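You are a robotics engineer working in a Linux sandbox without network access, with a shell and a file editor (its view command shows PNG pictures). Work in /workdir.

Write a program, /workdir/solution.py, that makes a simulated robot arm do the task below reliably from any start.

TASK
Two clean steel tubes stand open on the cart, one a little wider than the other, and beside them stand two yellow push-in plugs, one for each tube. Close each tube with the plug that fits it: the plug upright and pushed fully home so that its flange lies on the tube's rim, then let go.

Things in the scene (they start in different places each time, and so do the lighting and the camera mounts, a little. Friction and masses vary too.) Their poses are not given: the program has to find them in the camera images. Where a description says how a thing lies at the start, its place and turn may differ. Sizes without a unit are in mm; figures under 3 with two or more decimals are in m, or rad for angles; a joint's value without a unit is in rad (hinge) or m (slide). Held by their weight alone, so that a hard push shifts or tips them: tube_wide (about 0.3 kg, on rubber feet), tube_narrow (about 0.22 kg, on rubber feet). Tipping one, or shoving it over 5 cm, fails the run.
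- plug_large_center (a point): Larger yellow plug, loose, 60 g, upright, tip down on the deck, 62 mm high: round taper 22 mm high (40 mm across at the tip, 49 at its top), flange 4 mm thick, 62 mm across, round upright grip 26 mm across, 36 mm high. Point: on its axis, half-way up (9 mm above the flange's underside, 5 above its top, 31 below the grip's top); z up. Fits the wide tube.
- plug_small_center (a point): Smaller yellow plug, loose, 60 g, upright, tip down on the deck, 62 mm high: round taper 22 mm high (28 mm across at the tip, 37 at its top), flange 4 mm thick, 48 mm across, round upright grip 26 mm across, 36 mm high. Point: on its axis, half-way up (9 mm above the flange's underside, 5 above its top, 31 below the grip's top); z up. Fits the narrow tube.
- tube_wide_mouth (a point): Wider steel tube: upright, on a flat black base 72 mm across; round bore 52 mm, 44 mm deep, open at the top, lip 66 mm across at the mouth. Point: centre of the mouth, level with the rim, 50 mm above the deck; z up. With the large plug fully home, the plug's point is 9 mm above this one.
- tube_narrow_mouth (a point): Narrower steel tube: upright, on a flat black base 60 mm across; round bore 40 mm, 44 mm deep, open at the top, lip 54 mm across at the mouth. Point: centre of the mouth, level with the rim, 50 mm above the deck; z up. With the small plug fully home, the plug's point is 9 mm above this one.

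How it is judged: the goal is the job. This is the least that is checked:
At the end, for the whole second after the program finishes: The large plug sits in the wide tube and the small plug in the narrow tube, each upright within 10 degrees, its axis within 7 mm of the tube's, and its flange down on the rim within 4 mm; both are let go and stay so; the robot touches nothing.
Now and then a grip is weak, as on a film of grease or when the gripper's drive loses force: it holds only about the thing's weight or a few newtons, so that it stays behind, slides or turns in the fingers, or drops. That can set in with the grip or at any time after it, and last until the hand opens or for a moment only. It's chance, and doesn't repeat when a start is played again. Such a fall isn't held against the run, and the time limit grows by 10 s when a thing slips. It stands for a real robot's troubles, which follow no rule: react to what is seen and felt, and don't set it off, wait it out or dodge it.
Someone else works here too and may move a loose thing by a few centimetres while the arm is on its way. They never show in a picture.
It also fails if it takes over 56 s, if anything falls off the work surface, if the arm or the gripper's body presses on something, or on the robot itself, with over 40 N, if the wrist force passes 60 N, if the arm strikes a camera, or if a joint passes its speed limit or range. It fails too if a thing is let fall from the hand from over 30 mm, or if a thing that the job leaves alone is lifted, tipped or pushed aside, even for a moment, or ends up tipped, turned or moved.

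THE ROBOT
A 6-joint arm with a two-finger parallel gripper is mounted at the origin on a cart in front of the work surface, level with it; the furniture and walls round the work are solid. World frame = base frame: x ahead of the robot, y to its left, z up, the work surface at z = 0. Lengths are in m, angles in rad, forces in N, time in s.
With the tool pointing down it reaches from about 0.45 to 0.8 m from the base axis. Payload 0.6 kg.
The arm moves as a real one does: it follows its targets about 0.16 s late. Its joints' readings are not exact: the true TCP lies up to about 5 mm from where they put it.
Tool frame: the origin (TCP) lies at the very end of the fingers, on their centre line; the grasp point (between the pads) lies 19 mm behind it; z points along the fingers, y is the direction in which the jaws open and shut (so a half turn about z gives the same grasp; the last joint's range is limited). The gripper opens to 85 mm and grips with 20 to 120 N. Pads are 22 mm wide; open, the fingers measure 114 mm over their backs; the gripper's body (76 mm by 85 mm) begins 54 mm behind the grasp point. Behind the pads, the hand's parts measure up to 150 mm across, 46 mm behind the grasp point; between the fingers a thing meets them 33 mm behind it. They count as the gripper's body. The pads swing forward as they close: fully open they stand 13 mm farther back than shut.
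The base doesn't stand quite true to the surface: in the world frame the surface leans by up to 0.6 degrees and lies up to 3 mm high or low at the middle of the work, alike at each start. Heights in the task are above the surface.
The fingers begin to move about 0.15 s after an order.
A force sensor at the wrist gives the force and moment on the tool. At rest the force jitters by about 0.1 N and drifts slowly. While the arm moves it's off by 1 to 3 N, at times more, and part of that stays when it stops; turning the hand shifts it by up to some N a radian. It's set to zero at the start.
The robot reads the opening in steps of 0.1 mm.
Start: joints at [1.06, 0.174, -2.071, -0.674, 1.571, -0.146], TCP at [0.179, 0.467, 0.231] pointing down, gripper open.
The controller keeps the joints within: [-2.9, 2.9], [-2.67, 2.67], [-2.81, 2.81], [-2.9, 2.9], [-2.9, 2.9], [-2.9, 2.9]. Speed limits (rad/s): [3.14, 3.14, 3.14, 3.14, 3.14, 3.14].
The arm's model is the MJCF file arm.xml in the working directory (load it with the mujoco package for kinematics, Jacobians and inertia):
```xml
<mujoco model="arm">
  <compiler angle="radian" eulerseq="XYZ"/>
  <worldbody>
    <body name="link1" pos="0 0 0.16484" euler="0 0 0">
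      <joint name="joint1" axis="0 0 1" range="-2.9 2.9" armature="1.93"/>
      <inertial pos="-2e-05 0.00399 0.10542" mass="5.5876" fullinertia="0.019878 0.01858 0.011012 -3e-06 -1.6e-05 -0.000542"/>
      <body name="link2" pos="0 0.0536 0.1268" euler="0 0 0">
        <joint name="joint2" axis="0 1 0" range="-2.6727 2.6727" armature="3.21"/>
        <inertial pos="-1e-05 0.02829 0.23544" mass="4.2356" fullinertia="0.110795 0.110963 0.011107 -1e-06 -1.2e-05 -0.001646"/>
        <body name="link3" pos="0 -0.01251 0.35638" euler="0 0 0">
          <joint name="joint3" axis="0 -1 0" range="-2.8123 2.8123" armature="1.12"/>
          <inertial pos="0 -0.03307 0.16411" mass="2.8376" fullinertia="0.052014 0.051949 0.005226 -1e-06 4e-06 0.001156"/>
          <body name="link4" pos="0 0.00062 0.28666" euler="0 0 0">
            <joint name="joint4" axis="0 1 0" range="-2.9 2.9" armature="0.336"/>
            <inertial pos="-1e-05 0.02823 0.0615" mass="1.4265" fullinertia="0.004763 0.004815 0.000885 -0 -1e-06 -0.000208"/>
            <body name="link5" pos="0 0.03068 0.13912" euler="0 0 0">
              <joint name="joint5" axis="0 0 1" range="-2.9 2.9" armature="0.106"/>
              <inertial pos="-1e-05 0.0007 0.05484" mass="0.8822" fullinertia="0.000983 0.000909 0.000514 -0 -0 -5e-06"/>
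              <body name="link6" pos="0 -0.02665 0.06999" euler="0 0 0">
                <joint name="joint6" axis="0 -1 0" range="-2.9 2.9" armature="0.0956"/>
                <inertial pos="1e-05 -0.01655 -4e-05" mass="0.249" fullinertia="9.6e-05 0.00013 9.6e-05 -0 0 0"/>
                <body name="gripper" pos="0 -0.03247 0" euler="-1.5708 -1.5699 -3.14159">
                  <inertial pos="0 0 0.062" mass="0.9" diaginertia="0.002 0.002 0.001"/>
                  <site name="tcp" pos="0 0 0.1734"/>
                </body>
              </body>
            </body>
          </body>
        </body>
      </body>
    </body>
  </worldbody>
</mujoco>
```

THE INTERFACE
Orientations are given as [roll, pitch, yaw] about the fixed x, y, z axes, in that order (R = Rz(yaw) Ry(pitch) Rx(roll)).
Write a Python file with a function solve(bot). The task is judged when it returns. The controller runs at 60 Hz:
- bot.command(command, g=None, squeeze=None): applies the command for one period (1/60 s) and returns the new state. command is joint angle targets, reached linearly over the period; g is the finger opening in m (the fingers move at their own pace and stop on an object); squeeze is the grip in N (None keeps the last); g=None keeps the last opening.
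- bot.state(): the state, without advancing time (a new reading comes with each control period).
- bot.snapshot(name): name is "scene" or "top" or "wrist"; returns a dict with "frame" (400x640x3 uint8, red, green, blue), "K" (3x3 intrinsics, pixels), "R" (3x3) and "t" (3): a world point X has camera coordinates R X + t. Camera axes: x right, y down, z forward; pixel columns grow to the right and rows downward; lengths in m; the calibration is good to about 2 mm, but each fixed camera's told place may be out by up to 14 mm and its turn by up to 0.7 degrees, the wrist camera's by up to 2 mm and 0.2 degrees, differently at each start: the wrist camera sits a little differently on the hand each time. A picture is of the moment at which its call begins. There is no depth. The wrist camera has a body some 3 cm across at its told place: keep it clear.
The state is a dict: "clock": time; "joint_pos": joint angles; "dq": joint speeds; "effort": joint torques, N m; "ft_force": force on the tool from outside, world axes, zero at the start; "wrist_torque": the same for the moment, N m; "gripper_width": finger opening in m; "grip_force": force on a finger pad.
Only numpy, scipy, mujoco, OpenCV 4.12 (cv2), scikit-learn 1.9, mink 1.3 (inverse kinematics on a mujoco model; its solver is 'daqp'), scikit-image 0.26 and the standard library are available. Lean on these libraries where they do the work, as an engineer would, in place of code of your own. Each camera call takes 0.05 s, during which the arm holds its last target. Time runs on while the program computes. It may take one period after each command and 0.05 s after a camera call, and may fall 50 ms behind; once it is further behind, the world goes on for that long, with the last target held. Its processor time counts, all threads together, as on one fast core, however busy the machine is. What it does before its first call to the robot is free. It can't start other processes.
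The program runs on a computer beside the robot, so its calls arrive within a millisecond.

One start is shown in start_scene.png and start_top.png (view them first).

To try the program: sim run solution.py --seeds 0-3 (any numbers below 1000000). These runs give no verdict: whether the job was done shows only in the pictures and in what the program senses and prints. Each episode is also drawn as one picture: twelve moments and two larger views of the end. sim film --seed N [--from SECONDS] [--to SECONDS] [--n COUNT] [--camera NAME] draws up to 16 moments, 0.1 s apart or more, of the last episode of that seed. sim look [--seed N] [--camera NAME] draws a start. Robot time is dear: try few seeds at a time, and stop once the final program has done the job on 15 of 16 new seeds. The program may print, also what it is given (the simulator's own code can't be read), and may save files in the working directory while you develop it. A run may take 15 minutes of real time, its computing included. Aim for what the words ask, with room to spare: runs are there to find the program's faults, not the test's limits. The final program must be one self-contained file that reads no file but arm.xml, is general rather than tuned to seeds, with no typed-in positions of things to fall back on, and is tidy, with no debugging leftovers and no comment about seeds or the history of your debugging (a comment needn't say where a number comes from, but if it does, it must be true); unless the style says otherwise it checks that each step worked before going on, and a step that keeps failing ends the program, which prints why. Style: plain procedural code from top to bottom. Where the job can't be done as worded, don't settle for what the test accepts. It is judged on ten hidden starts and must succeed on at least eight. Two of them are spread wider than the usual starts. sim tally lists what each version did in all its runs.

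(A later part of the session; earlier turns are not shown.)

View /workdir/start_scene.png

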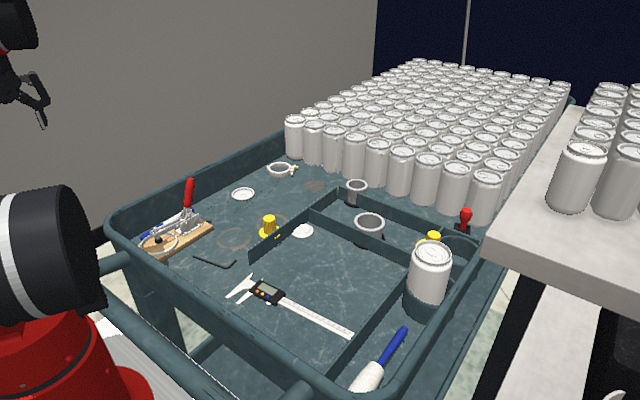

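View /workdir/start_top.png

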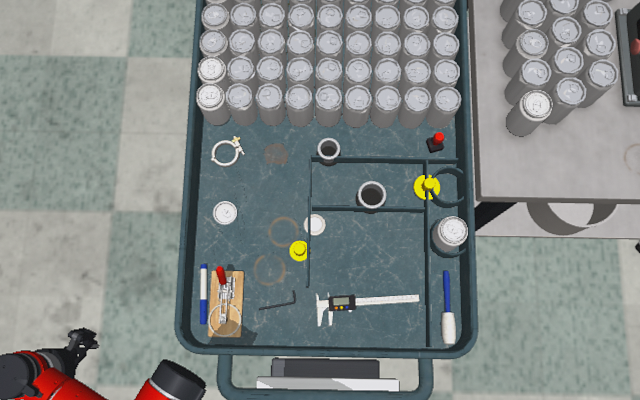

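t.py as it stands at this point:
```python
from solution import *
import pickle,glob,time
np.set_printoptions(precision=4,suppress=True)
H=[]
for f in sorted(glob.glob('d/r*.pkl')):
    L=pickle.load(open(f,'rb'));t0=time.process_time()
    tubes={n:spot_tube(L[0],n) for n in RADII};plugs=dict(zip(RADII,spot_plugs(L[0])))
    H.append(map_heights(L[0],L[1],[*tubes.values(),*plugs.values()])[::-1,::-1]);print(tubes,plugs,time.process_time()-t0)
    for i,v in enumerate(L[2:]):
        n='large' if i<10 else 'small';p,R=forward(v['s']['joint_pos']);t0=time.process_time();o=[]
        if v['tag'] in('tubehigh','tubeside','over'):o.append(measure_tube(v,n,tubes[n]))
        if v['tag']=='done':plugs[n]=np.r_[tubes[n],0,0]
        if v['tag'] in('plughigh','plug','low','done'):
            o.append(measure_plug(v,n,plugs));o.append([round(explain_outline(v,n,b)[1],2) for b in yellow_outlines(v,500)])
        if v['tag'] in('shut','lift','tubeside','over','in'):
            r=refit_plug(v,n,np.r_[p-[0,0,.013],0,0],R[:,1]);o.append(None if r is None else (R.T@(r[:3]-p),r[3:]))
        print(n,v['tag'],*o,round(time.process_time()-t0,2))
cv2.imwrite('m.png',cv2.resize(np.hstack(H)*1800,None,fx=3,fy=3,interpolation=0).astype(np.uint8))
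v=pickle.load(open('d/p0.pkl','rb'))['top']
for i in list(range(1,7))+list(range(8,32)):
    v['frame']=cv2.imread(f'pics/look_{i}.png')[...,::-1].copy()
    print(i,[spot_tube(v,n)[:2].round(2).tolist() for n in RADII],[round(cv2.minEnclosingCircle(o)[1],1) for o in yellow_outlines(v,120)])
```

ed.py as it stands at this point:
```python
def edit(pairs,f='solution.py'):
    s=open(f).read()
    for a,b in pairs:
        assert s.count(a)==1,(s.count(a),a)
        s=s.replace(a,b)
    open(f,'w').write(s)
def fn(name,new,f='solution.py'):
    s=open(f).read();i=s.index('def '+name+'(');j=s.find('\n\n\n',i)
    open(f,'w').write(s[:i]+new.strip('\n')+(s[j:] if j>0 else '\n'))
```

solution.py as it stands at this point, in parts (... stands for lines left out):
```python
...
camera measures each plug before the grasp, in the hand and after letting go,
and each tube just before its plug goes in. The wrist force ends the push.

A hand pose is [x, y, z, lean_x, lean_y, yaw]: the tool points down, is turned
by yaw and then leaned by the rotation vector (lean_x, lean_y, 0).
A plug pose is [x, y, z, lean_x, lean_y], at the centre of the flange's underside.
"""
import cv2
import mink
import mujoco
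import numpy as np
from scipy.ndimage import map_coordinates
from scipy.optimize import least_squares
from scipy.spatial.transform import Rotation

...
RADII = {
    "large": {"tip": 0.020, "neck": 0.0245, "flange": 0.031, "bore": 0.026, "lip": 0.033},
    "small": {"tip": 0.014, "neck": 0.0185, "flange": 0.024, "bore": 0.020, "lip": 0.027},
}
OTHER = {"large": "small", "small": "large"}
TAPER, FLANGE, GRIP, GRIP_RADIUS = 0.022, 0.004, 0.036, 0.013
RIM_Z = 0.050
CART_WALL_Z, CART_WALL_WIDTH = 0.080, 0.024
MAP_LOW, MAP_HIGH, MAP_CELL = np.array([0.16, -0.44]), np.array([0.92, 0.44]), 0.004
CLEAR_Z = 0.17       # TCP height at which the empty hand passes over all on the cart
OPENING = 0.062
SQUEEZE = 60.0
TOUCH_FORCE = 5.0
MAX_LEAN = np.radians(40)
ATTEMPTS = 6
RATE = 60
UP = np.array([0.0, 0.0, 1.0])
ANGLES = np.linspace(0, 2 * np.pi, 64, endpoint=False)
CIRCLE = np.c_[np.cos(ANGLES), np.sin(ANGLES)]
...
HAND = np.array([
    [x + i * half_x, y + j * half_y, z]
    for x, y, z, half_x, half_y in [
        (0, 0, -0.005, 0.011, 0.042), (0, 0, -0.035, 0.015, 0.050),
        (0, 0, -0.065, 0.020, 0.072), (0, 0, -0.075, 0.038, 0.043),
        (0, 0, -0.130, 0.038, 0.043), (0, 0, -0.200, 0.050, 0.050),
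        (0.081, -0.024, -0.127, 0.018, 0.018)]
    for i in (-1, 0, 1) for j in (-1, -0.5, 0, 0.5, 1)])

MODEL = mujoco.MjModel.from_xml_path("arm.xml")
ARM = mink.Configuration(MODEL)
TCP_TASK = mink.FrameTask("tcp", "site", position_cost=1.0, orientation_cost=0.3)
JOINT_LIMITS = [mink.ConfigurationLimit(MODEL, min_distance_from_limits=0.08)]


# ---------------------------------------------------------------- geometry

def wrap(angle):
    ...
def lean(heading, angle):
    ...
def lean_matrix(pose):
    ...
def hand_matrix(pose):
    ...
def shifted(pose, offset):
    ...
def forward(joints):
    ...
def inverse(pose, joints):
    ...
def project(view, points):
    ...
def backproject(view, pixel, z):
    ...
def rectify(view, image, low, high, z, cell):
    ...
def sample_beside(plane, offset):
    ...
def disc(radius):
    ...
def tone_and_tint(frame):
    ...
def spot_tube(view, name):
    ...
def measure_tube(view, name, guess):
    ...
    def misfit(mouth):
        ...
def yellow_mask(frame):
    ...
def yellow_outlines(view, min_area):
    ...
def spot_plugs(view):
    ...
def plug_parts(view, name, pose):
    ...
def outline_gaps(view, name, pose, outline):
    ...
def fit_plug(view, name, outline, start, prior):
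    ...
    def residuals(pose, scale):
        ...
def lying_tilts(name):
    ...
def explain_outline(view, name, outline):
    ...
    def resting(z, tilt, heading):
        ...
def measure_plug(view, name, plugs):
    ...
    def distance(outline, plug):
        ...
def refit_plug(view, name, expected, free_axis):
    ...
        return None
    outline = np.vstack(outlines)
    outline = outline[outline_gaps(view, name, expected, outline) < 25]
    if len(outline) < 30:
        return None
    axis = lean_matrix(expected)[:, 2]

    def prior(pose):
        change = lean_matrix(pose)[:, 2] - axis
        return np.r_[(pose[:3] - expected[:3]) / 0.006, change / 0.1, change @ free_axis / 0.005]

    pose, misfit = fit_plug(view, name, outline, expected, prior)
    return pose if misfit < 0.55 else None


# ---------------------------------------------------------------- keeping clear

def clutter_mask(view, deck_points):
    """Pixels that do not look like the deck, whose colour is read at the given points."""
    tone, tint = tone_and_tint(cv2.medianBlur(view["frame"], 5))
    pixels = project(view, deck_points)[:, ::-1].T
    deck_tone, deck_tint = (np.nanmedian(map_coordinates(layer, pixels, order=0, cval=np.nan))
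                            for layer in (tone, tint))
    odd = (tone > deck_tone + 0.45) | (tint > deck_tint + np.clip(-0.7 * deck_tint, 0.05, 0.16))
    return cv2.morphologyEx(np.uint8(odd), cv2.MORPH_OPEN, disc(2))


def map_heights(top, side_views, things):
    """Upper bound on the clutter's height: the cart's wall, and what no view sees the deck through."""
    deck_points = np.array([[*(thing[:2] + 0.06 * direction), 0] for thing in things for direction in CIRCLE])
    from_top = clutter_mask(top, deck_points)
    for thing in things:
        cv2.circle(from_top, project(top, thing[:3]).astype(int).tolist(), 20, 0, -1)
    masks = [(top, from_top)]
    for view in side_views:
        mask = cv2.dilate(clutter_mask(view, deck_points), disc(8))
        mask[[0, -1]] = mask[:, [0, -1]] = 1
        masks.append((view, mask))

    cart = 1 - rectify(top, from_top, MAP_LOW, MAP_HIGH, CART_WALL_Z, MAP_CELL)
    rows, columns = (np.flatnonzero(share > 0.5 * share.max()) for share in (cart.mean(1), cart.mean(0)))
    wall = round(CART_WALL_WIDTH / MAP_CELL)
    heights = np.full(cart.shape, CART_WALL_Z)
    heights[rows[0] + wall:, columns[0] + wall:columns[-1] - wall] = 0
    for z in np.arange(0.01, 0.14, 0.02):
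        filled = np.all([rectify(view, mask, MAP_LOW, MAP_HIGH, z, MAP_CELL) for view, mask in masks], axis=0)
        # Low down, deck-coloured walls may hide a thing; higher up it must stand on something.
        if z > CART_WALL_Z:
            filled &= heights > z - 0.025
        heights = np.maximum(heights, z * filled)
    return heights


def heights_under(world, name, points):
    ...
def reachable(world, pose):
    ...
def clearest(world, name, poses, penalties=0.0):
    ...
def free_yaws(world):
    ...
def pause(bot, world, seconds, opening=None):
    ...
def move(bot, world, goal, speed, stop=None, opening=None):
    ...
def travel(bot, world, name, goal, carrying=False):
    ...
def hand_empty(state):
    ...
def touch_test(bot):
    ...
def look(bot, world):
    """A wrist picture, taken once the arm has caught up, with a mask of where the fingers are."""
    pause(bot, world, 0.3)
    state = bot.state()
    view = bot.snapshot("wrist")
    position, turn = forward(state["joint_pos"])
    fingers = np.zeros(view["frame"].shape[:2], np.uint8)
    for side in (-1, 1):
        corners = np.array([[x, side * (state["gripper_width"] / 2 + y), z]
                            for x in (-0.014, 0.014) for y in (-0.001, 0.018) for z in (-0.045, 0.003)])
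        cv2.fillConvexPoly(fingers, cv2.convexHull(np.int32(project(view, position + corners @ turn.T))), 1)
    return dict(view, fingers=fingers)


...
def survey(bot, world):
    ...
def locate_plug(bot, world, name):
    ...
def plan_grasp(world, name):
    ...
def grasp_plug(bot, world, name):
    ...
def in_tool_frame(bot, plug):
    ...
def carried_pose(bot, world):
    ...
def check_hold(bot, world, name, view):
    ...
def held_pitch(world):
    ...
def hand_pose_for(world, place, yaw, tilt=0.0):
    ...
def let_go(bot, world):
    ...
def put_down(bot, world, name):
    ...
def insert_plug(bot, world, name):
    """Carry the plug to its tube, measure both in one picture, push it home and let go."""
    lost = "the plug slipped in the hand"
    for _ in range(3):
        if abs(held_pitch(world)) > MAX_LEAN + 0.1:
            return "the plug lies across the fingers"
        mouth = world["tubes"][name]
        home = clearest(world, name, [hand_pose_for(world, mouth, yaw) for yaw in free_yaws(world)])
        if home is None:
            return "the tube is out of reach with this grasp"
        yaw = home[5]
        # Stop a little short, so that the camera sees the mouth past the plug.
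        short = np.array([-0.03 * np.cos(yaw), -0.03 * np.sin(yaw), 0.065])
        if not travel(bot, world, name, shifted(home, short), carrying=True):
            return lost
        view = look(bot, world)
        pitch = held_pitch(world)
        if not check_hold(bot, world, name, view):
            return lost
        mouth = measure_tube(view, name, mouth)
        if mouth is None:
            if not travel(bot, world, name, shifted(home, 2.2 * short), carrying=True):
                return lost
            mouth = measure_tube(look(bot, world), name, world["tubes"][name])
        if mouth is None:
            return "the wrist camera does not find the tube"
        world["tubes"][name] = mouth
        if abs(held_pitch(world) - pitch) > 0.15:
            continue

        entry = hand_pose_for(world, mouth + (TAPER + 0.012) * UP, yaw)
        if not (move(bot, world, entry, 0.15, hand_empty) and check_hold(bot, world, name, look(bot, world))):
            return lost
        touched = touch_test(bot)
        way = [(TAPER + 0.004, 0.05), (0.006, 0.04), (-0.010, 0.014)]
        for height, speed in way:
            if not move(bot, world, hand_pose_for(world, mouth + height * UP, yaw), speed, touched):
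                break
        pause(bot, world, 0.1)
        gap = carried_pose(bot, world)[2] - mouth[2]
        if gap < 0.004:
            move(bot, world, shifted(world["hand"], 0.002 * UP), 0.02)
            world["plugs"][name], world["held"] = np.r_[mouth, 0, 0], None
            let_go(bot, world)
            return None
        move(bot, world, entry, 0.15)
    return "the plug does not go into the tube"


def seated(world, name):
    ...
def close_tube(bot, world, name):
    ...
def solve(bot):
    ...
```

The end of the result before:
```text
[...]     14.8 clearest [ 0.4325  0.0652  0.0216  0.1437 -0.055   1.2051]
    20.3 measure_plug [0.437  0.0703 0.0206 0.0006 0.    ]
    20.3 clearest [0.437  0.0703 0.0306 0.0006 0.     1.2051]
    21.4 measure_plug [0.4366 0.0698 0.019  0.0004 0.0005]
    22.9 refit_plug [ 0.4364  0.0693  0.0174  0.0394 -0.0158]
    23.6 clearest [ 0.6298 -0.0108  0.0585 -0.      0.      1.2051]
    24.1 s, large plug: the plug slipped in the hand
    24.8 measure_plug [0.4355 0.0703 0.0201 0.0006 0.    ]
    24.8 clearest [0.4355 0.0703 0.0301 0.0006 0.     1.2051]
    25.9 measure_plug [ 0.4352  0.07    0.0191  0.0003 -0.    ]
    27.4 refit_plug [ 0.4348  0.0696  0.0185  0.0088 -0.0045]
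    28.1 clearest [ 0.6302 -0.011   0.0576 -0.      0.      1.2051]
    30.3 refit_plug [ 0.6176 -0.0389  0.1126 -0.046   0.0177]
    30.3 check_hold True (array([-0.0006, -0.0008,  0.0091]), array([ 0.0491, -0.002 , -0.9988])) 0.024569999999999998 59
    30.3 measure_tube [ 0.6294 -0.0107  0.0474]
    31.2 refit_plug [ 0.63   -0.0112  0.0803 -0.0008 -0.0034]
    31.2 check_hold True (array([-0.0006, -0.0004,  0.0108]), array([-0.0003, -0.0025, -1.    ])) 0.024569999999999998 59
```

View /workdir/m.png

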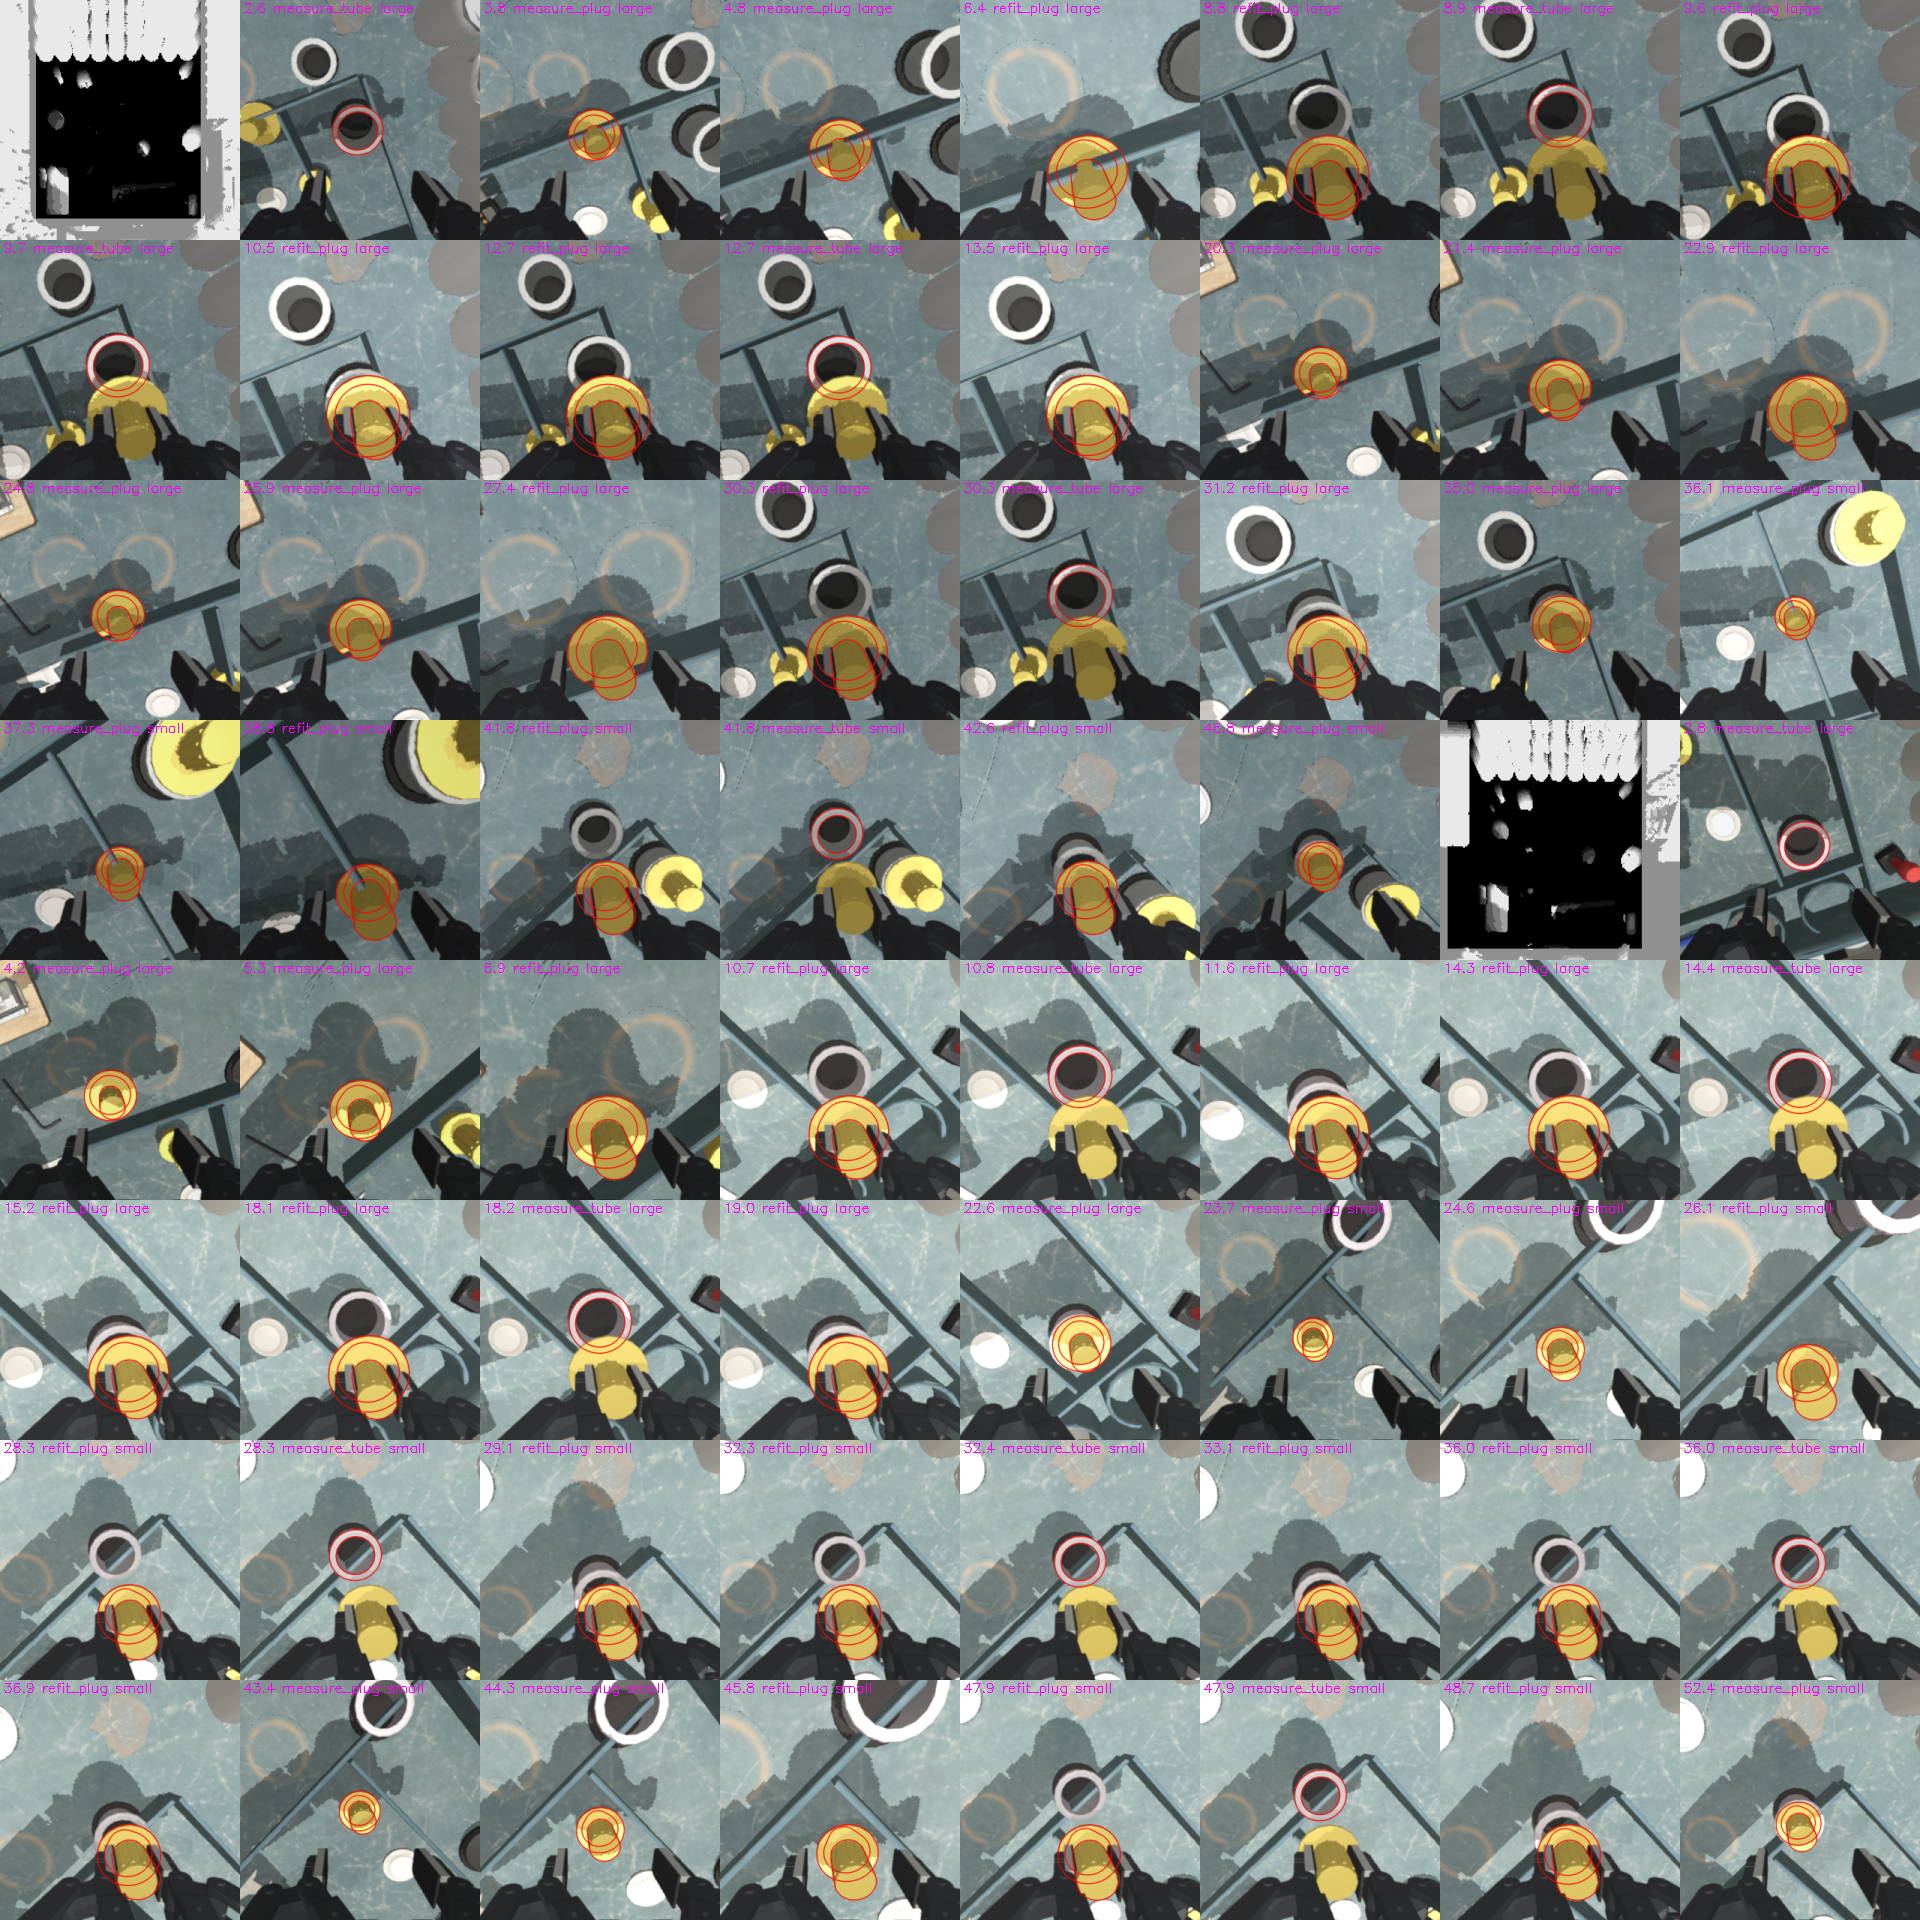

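```bash
cd /workdir; cat > t.py <<'E'
import solution as S
from solution import *
import pickle,glob
np.set_printoptions(precision=3,suppress=True,linewidth=200)
D=[];F=[];T=[]
for f in sorted(glob.glob('d/L*.pkl')):
    L=pickle.load(open(f,'rb'))[0]
    for a,b in zip(L,L[1:]):
        if a[0]==b[0]=='refit_plug':D.append((a,b))
og=S.outline_gaps
for fing in(1,0):
  for bias in(.5,.25,0,-.25):
    S.outline_gaps=lambda *a:og(*a)-.5+bias
    o=[]
    for a,b in D:
        r=[]
        for x in(a,b):
            v=dict(x[2]);e=x[4][0].copy();e[3:]=0
            if not fing:v.pop('fingers')
            p=refit_plug(v,x[3],e,x[4][1]);r+=[p[3:]@x[4][1][:2],(p[2]-e[2])*1e3]
        o.append(r)
    print(fing,bias,np.mean(o,0),np.std(o,0),np.abs(o).max(0))
I=[]
for a,b in D[::3][:8]:
    v=b[2];i=cv2.resize(v['frame'][180:340,280:440,::-1],None,fx=3,fy=3,interpolation=0)
    for o in yellow_outlines(v,200):
        for p in o:cv2.circle(i,((p-[280,180])*3+1).astype(int).tolist(),1,(0,0,255),-1)
    I.append(i)
cv2.imwrite('m.png',np.vstack([np.hstack(I[:4]),np.hstack(I[4:])]))
E
OPENBLAS_NUM_THREADS=1 python t.py
```

View /workdir/m.png

```text
1 0.5 [-0.013 -0.154 -0.025  0.252] [0.02  0.706 0.038 1.816] [0.093 1.585 0.155 7.075]
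1 0.25 [-0.011 -0.897 -0.03  -0.115] [0.02  0.714 0.043 2.127] [0.094 2.287 0.161 6.869]
1 0 [-0.009 -1.655 -0.033 -0.647] [0.022 0.739 0.042 2.096] [0.096 2.995 0.161 6.282]
1 -0.25 [-0.006 -2.42  -0.035 -1.16 ] [0.022 0.764 0.041 2.073] [0.097 3.709 0.161 5.71 ]
0 0.5 [ 0.013 -1.378  0.077 -4.062] [0.065 3.182 0.047 2.398] [ 0.266 12.362  0.234 10.631]
0 0.25 [ 0.015 -2.127  0.077 -4.749] [0.064 3.163 0.046 2.399] [ 0.268 13.091  0.234 11.386]
0 0 [ 0.017 -2.875  0.079 -5.513] [0.062 3.075 0.049 2.614] [ 0.266 13.705  0.233 12.344]
0 -0.25 [ 0.02  -3.677  0.081 -6.277] [0.063 3.124 0.049 2.647] [ 0.272 14.576  0.232 13.741]
```

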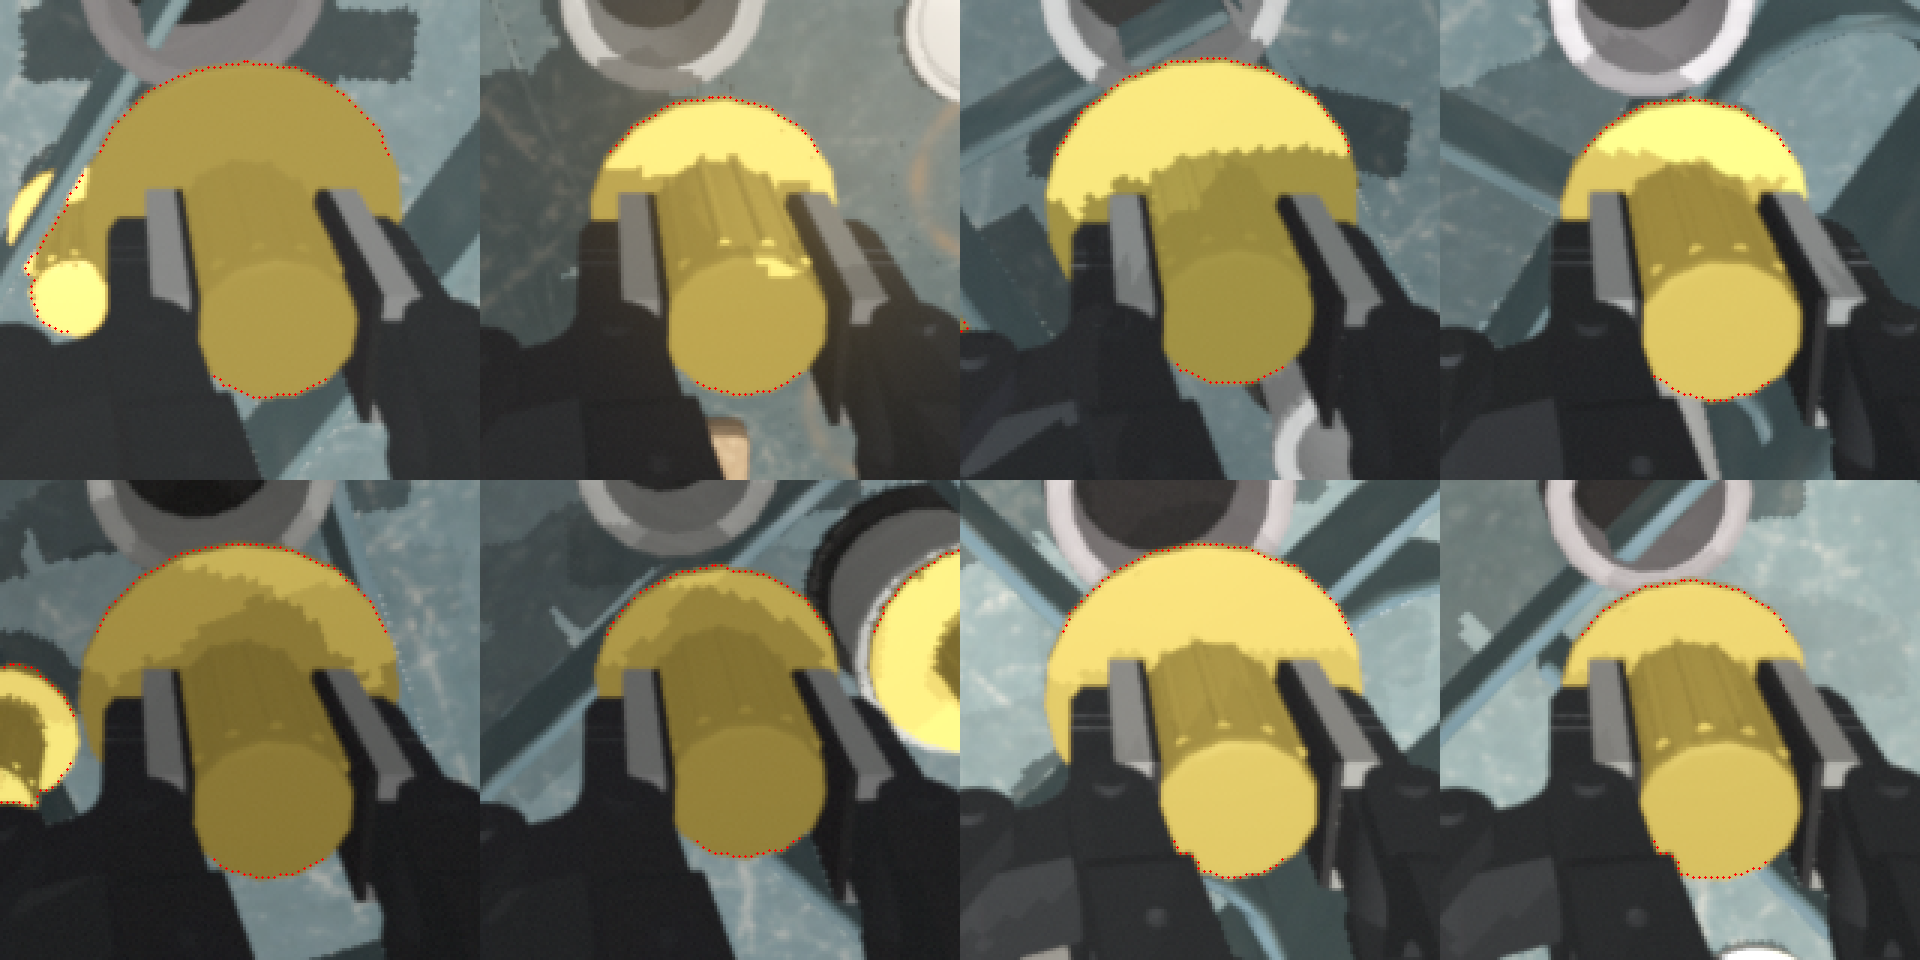

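```bash
cd /workdir; python - <<'E'
from ed import *
edit([('''    for side in (-1, 1):
        corners = np.array([[x, side * (state["gripper_width"] / 2 + y), z]
                            for x in (-0.014, 0.014) for y in (-0.001, 0.018) for z in (-0.045, 0.003)])
        cv2.fillConvexPoly(fingers, cv2.convexHull(np.int32(project(view, position + corners @ turn.T))), 1)
''','''    for side, box in product((-1, 1), FINGER_BOXES):
        corners = np.array([[x, side * (state["gripper_width"] / 2 + y), z] for x, y, z in product(*box)])
        cv2.fillConvexPoly(fingers, cv2.convexHull(np.int32(project(view, position + corners @ turn.T))), 1)
'''),
('import cv2\n','from itertools import product\n\nimport cv2\n'),
('''
MODEL = mujoco''','''# The x, y and z spans of a pad and of the finger behind it; y is counted from the pad's face.
FINGER_BOXES = [[(-0.012, 0.012), (-0.001, 0.009), (-0.040, 0.001)],
                [(-0.014, 0.007), (-0.001, 0.016), (-0.055, 0.0)]]

MODEL = mujoco'''),
('''    def prior(pose):
        change = lean_matrix(pose)[:, 2] - axis
        return np.r_[(pose[:3] - expected[:3]) / 0.006, change / 0.1, change @ free_axis / 0.005]

    pose, misfit = fit_plug(view, name, outline, expected, prior)
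    return pose if misfit < 0.55 else None''','''    def shifted_sideways(pose):
        return np.r_[(pose[:3] - expected[:3]) @ axis / 0.0003, (pose[3:] - expected[3:]) / 0.002]

    def slid_and_turned(pose):
        change = lean_matrix(pose)[:, 2] - axis
        return np.r_[(pose[:3] - expected[:3]) / 0.01, change / 0.2, change @ free_axis / 0.005]

    # One view confuses a small turn with a small slide, so a slip must fit clearly better to be believed.
    pose, misfit = fit_plug(view, name, outline, expected, shifted_sideways)
    slipped, slipped_misfit = fit_plug(view, name, outline, expected, slid_and_turned)
    if slipped_misfit < misfit - 0.12:
        pose, misfit = slipped, slipped_misfit
    return pose if misfit < 0.55 else None'''),
('gap < 0.004','gap < 0.005'),
('''    from_top = clutter_mask(top, deck_points)
''','''    from_top = clutter_mask(top, deck_points, 0.13)
'''),
('''        mask = cv2.dilate(clutter_mask(view, deck_points), disc(8))
        mask[[0, -1]] = mask[:, [0, -1]] = 1
''','''        dark = view["frame"].max(axis=2) < 60
        mask = cv2.dilate(clutter_mask(view, deck_points, 0.07), disc(8)) | dark
        mask[[0, -1]] = mask[:, [0, -1]] = 1
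'''),
('cart = 1 - rectify(top, from_top,','cart = 1 - rectify(top, clutter_mask(top, deck_points, 0.08),')])
fn('clutter_mask','''
def clutter_mask(view, deck_points, tolerance):
    """Pixels brighter than the deck or of another hue; its colour is read at the given points."""
    log = np.log(cv2.medianBlur(view["frame"], 5).astype(np.float32) + 15)
    pixels = project(view, deck_points)[:, ::-1].T
    change = log - [np.nanmedian(map_coordinates(layer, pixels, order=0, cval=np.nan)) for layer in cv2.split(log)]
    odd = (change[..., 0] > 0.45) | (np.ptp(change, axis=2) > tolerance)
    return cv2.morphologyEx(np.uint8(odd), cv2.MORPH_OPEN, disc(2))
''')
E
cat > t2.py <<'E'
from solution import *
import pickle,glob
I=[(map_heights(*pickle.load(open(f,'rb'))[1][0][0])[::-1,::-1]*1800).astype(np.uint8) for f in sorted(glob.glob('d/L*.pkl'))[-35:]]
while len(I)%7:I.append(0*I[0])
cv2.imwrite('m.png',cv2.resize(np.vstack([np.hstack(I[k:k+7]) for k in range(0,len(I),7)]),None,fx=1.2,fy=1.2))
E
python t2.py; sed -i 's/for fing in(1,0)/for fing in(1,)/;s/in(.5,.25,0,-.25)/in(.5,)/;/^I=\[\]/,$d' t.py; python t.py
```

View /workdir/m.png

```text
1 0.5 [-0.001 -0.269 -0.001 -0.261] [0.001 0.284 0.    0.244] [0.002 0.977 0.001 0.726]
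```

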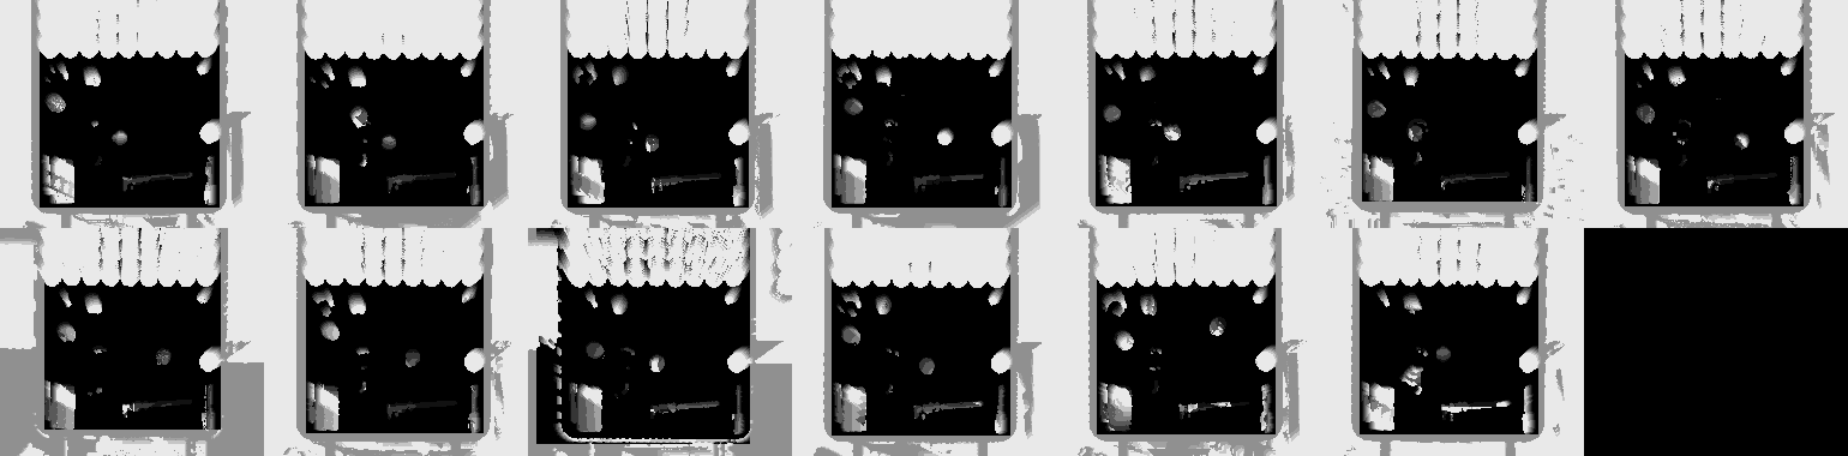

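```bash
cd /workdir; python - <<'E'
from ed import *
edit([('deck_points, tolerance)','deck_points, brighter, other_hue)'),('> 0.45) | (np.ptp(change, axis=2) > tolerance)','> brighter) | (np.ptp(change, axis=2) > other_hue)'),
('deck_points, 0.13)','deck_points, 0.45, 0.16)'),('deck_points, 0.07)','deck_points, 0.45, 0.07)'),('deck_points, 0.08)','deck_points, 0.25, 0.08)')])
E
python t2.py; cp m.png m2.png
cat > drop_tail.py <<'E'
_mv=move;_n=[0];_done=set();_cur=[None];_ct=close_tube
def close_tube(bot,world,name):
    _cur[0]=name;return _ct(bot,world,name)
def move(bot,world,goal,speed,stop=None,opening=None):
    a=world['hand']
    if stop is hand_empty and not _done and np.linalg.norm(goal[:2]-a[:2])>.05 and _cur[0]==WHICH:
        _done.add(1)
        if TILT:
            mid=(a+goal)/2;mid[3:5]=lean(a[0]*1e5,TILT);_mv(bot,world,mid,speed);pause(bot,world,.4,.05);pause(bot,world,.6,0.);print('DROP');return False
        k=[0];cmd=bot.command
        class B:
            def command(s,q,g=None):
                if np.linalg.norm(world['hand'][:2]-a[:2])>.4*np.linalg.norm(goal[:2]-a[:2]):k[0]+=1
                return cmd(q,.04 if 0<k[0]<18 else 0.)
        print('DROP');r=_mv(B(),world,goal,speed,stop);cmd(world['joints'],0.);return r
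    return _mv(bot,world,goal,speed,stop,opening)
E
mk(){ (cat solution.py log_tail.py; echo "WHICH='$1';TILT=$2"; cat drop_tail.py) > drop.py; }
mk small 0; sim run drop.py --seeds 13-14 > o.txt; mk large 0.8;  sim run drop.py --seeds 15-16 >> o.txt; grep -v -e drawn -e refit o.txt
```

View /workdir/m2.png

```text
seed 13: ran (52.88 s, 1.77 s of it while the program computed)
  peaks (forces smoothed over 0.04 s; joint_speed as a share of its limit): {'wrist_N': 10.46, 'joint_speed': 0.58}; upsets: ['plug_large was moved 32 mm at 1.3 s']
  printed:
    2.8 measure_tube [ 0.5465 -0.1494  0.0472]
    4.4 measure_plug [ 0.4892  0.1391  0.0202 -0.0006  0.    ]
    4.4 clearest [ 0.4892  0.1391  0.0302 -0.0006  0.      1.8326]
    6.0 measure_plug [ 0.4893  0.1399  0.0203 -0.0013 -0.0004]
    8.3 clearest [ 0.5471 -0.1489  0.0577 -0.     -0.      1.8326]
    11.8 check_hold True (array([-0.0007,  0.0013,  0.0106]), array([ 0.001 , -0.0005, -1.    ])) 0.024453 59
    11.9 measure_tube [ 0.546  -0.1485  0.0477]
    12.7 check_hold True (array([-0.0008,  0.0012,  0.0107]), array([ 0.0012, -0.0004, -1.    ])) 0.024453 59
    16.6 measure_plug [ 0.5478 -0.1492  0.0465 -0.0014 -0.0008]
    17.5 measure_plug [ 0.4519 -0.1697  0.0184 -0.0009 -0.0011]
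    17.5 clearest [ 0.4519 -0.1697  0.0284 -0.0009 -0.0011 -0.7854]
    20.7 measure_plug [ 0.4488 -0.1695  0.0183  0.001   0.0009]
    22.9 clearest [ 0.6614  0.0363  0.0573  0.      0.     -0.5236]
    DROP
    25.3 s, small plug: the plug slipped in the hand
    26.2 measure_plug [ 0.5592 -0.0857  0.0202  0.9823  0.5857]
    27.3 measure_plug [ 0.5584 -0.0855  0.0177  0.9916  0.57  ]
    27.3 clearest [ 0.5702 -0.106   0.0204  0.      0.     -1.0491]
    28.6 measure_plug None
    28.6 s, small plug: the plug is not in front of the fingers
    29.6 measure_plug None
    30.6 measure_plug None
    32.9 s, small plug: the wrist camera does not find the plug
    36.0 measure_plug [ 0.5602 -0.0854  0.0207  0.9864  0.5797]
    36.0 clearest [ 0.5721 -0.1058  0.0235  0.      0.      2.1021]
    37.9 measure_plug None
    37.9 s, small plug: the plug is not in front of the fingers
    39.1 measure_plug None
    40.1 measure_plug None
    42.2 s, small plug: the wrist camera does not find the plug
    45.4 measure_plug [ 0.5601 -0.0854  0.0209  0.9867  0.5793]
    45.4 clearest [ 0.5721 -0.1058  0.0236  0.      0.      2.1017]
    47.2 measure_plug None
    47.2 s, small plug: the plug is not in front of the fingers
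    48.4 measure_plug None
    49.4 measure_plug None
    Stopped: the small plug is not in its tube after 6 attempts.
    LOG d/L5124733069.pkl
seed 14: stopped at 56.00 s: out of time (56.0 s, 1.44 s of it while the program computed)
  peaks (forces smoothed over 0.04 s; joint_speed as a share of its limit): {'wrist_N': 19.53, 'joint_speed': 0.72}
  printed:
    2.3 measure_tube [ 0.5304 -0.0129  0.0464]
    3.3 measure_plug [0.5661 0.1099 0.0211 0.0004 0.0003]
    3.3 clearest [0.5661 0.1099 0.0311 0.0004 0.0003 1.0472]
    4.3 measure_plug [ 0.5656  0.1091  0.0195 -0.0006  0.0001]
    6.5 clearest [ 0.5311 -0.0124  0.0568 -0.      0.      1.0472]
    8.4 check_hold True (array([-0.001 ,  0.0006,  0.0108]), array([ 0.0019,  0.0006, -1.    ])) 0.024453 59
    8.5 measure_tube [ 0.5298 -0.0123  0.048 ]
    9.2 check_hold True (array([-0.001 ,  0.0005,  0.0109]), array([ 0.0022,  0.0008, -1.    ])) 0.024453 59
    13.3 measure_plug [ 0.5314 -0.0121  0.0473 -0.0009  0.0006]
    14.4 measure_plug [ 0.5838 -0.1641  0.018  -0.0007 -0.0002]
    14.4 clearest [ 0.5838 -0.1641  0.028  -0.0007 -0.0002  1.0472]
    15.2 measure_plug [ 0.5835 -0.1644  0.0183 -0.0021 -0.0004]
    17.5 clearest [ 0.6785  0.1604  0.0568  0.      0.     -0.5236]
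    DROP
    20.1 s, small plug: the plug slipped in the hand
    21.4 measure_plug [ 0.605   0.0732  0.0206 -1.7864 -0.5408]
    21.4 clearest [ 0.5993  0.0921  0.0069 -0.6682 -0.2023 -1.2768]
    24.2 measure_plug [ 0.6057  0.074   0.0214 -1.7806 -0.5598]
    26.4 s, small plug: the plug lies across the fingers
    26.4 clearest [ 0.6208 -0.0372  0.0213  0.0207  0.012  -1.0472]
    33.0 measure_plug [ 0.6333 -0.0599  0.0204 -0.956  -0.6276]
    33.0 clearest [ 0.6203 -0.0401  0.0232 -0.     -0.     -0.9899]
    34.2 measure_plug [ 0.6331 -0.0597  0.0197 -0.9447 -0.6436]
    36.4 s, small plug: the plug lies across the fingers
    36.4 clearest [ 0.581  -0.1108  0.0216 -0.002  -0.0013 -0.9899]
    41.7 measure_plug [ 0.5961 -0.1312  0.0207 -0.949  -0.6391]
    41.7 clearest [ 0.586  -0.1161  0.0219 -0.4343 -0.2925 -0.9781]
    43.2 measure_plug [ 0.5951 -0.131   0.017  -0.9502 -0.6352]
    45.4 clearest [ 0.6807  0.1554  0.0628 -0.5354 -0.3091  2.0944]
    50.3 check_hold True (array([0.0139, 0.0008, 0.011 ]), array([-0.5796, -0.0031, -0.8149])) 0.024336 59
    50.4 measure_tube [0.678  0.1618 0.0467]
    51.2 check_hold True (array([0.014 , 0.0008, 0.0111]), array([-0.5796, -0.0031, -0.8149])) 0.024336 59
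    LOG d/L5144478233.pkl
2 run
seed 15: ran (33.7 s, 0.28 s of it while the program computed)
  peaks (forces smoothed over 0.04 s; joint_speed as a share of its limit): {'wrist_N': 11.4, 'joint_speed': 0.55}
  printed:
    2.4 measure_tube [0.5923 0.0315 0.0476]
    3.7 measure_plug [ 0.4513 -0.1664  0.0209  0.0004 -0.0001]
    3.7 clearest [ 0.4513 -0.1664  0.0309  0.0004 -0.0001  1.2051]
    4.6 measure_plug [ 0.4511 -0.1667  0.0197 -0.0021  0.0003]
    6.8 clearest [ 0.593   0.0312  0.058  -0.      0.      1.2051]
    DROP
    9.1 s, large plug: the plug slipped in the hand
    10.3 measure_plug [ 0.4945 -0.114   0.0205 -0.001   0.0002]
    10.3 clearest [ 0.4945 -0.114   0.0305 -0.001   0.0002  1.2051]
    11.3 measure_plug [ 0.4943 -0.1142  0.0197 -0.0023  0.0004]
    13.5 clearest [ 0.593   0.0315  0.0583 -0.      0.      1.2051]
    15.3 check_hold True (array([-0.0006, -0.002 ,  0.011 ]), array([ 0.0039,  0.0012, -1.    ])) 0.024453 59
    15.4 measure_tube [0.5922 0.0319 0.0482]
    16.2 check_hold True (array([-0.0005, -0.0019,  0.011 ]), array([ 0.0044,  0.0014, -1.    ])) 0.024453 59
    20.0 measure_plug [ 0.5933  0.0319  0.0477 -0.0015  0.0004]
    21.1 measure_plug [ 0.4194  0.0924  0.0215 -0.0004 -0.0002]
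    21.1 clearest [ 0.4194  0.0924  0.0315 -0.0004 -0.0002  1.2051]
    21.9 measure_plug [ 0.4194  0.0922  0.0208 -0.0012  0.0001]
    24.2 clearest [ 0.683  -0.013   0.0583 -0.      0.      0.2618]
    27.2 check_hold True (array([-0.0005, -0.0016,  0.0109]), array([ 0.0028,  0.0009, -1.    ])) 0.024453 59
    27.2 measure_tube [ 0.682  -0.0114  0.0466]
    28.0 check_hold True (array([-0.0007, -0.0016,  0.0113]), array([ 0.0036,  0.0007, -1.    ])) 0.024453 59
    32.4 measure_plug [ 0.6828 -0.0118  0.0448  0.001   0.0003]
    Both plugs were seen seated in their tubes.
    LOG d/L5217513047.pkl
seed 16: ran (46.43 s, 2.48 s of it while the program computed)
  peaks (forces smoothed over 0.04 s; joint_speed as a share of its limit): {'wrist_N': 2.1, 'joint_speed': 0.76}; upsets: ['plug_large was moved 20 mm at 1.4 s']
  printed:
    2.8 measure_tube [ 0.641  -0.1131  0.0468]
    4.3 measure_plug [ 0.5549  0.1428  0.0216  0.0003 -0.    ]
    4.3 clearest [ 0.5549  0.1428  0.0316  0.0003 -0.      2.0944]
    5.8 measure_plug [ 0.5557  0.1422  0.0209 -0.0016 -0.0018]
    8.0 clearest [ 0.6416 -0.1127  0.0576 -0.     -0.      2.0944]
    DROP
    10.6 s, large plug: the plug slipped in the hand
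    11.8 measure_plug None
    12.8 measure_plug None
    14.8 s, large plug: the wrist camera does not find the plug
    17.7 measure_plug None
    19.0 measure_plug None
    20.9 s, large plug: the wrist camera does not find the plug
    24.0 measure_plug None
    25.2 measure_plug None
    27.1 s, large plug: the wrist camera does not find the plug
    30.1 measure_plug None
    31.3 measure_plug None
    33.2 s, large plug: the wrist camera does not find the plug
    36.1 measure_plug None
    37.3 measure_plug None
    39.2 s, large plug: the wrist camera does not find the plug
    42.1 measure_plug None
    43.2 measure_plug None
    Stopped: the large plug is not in its tube after 6 attempts.
    LOG d/L5231081543.pkl
2 run
```

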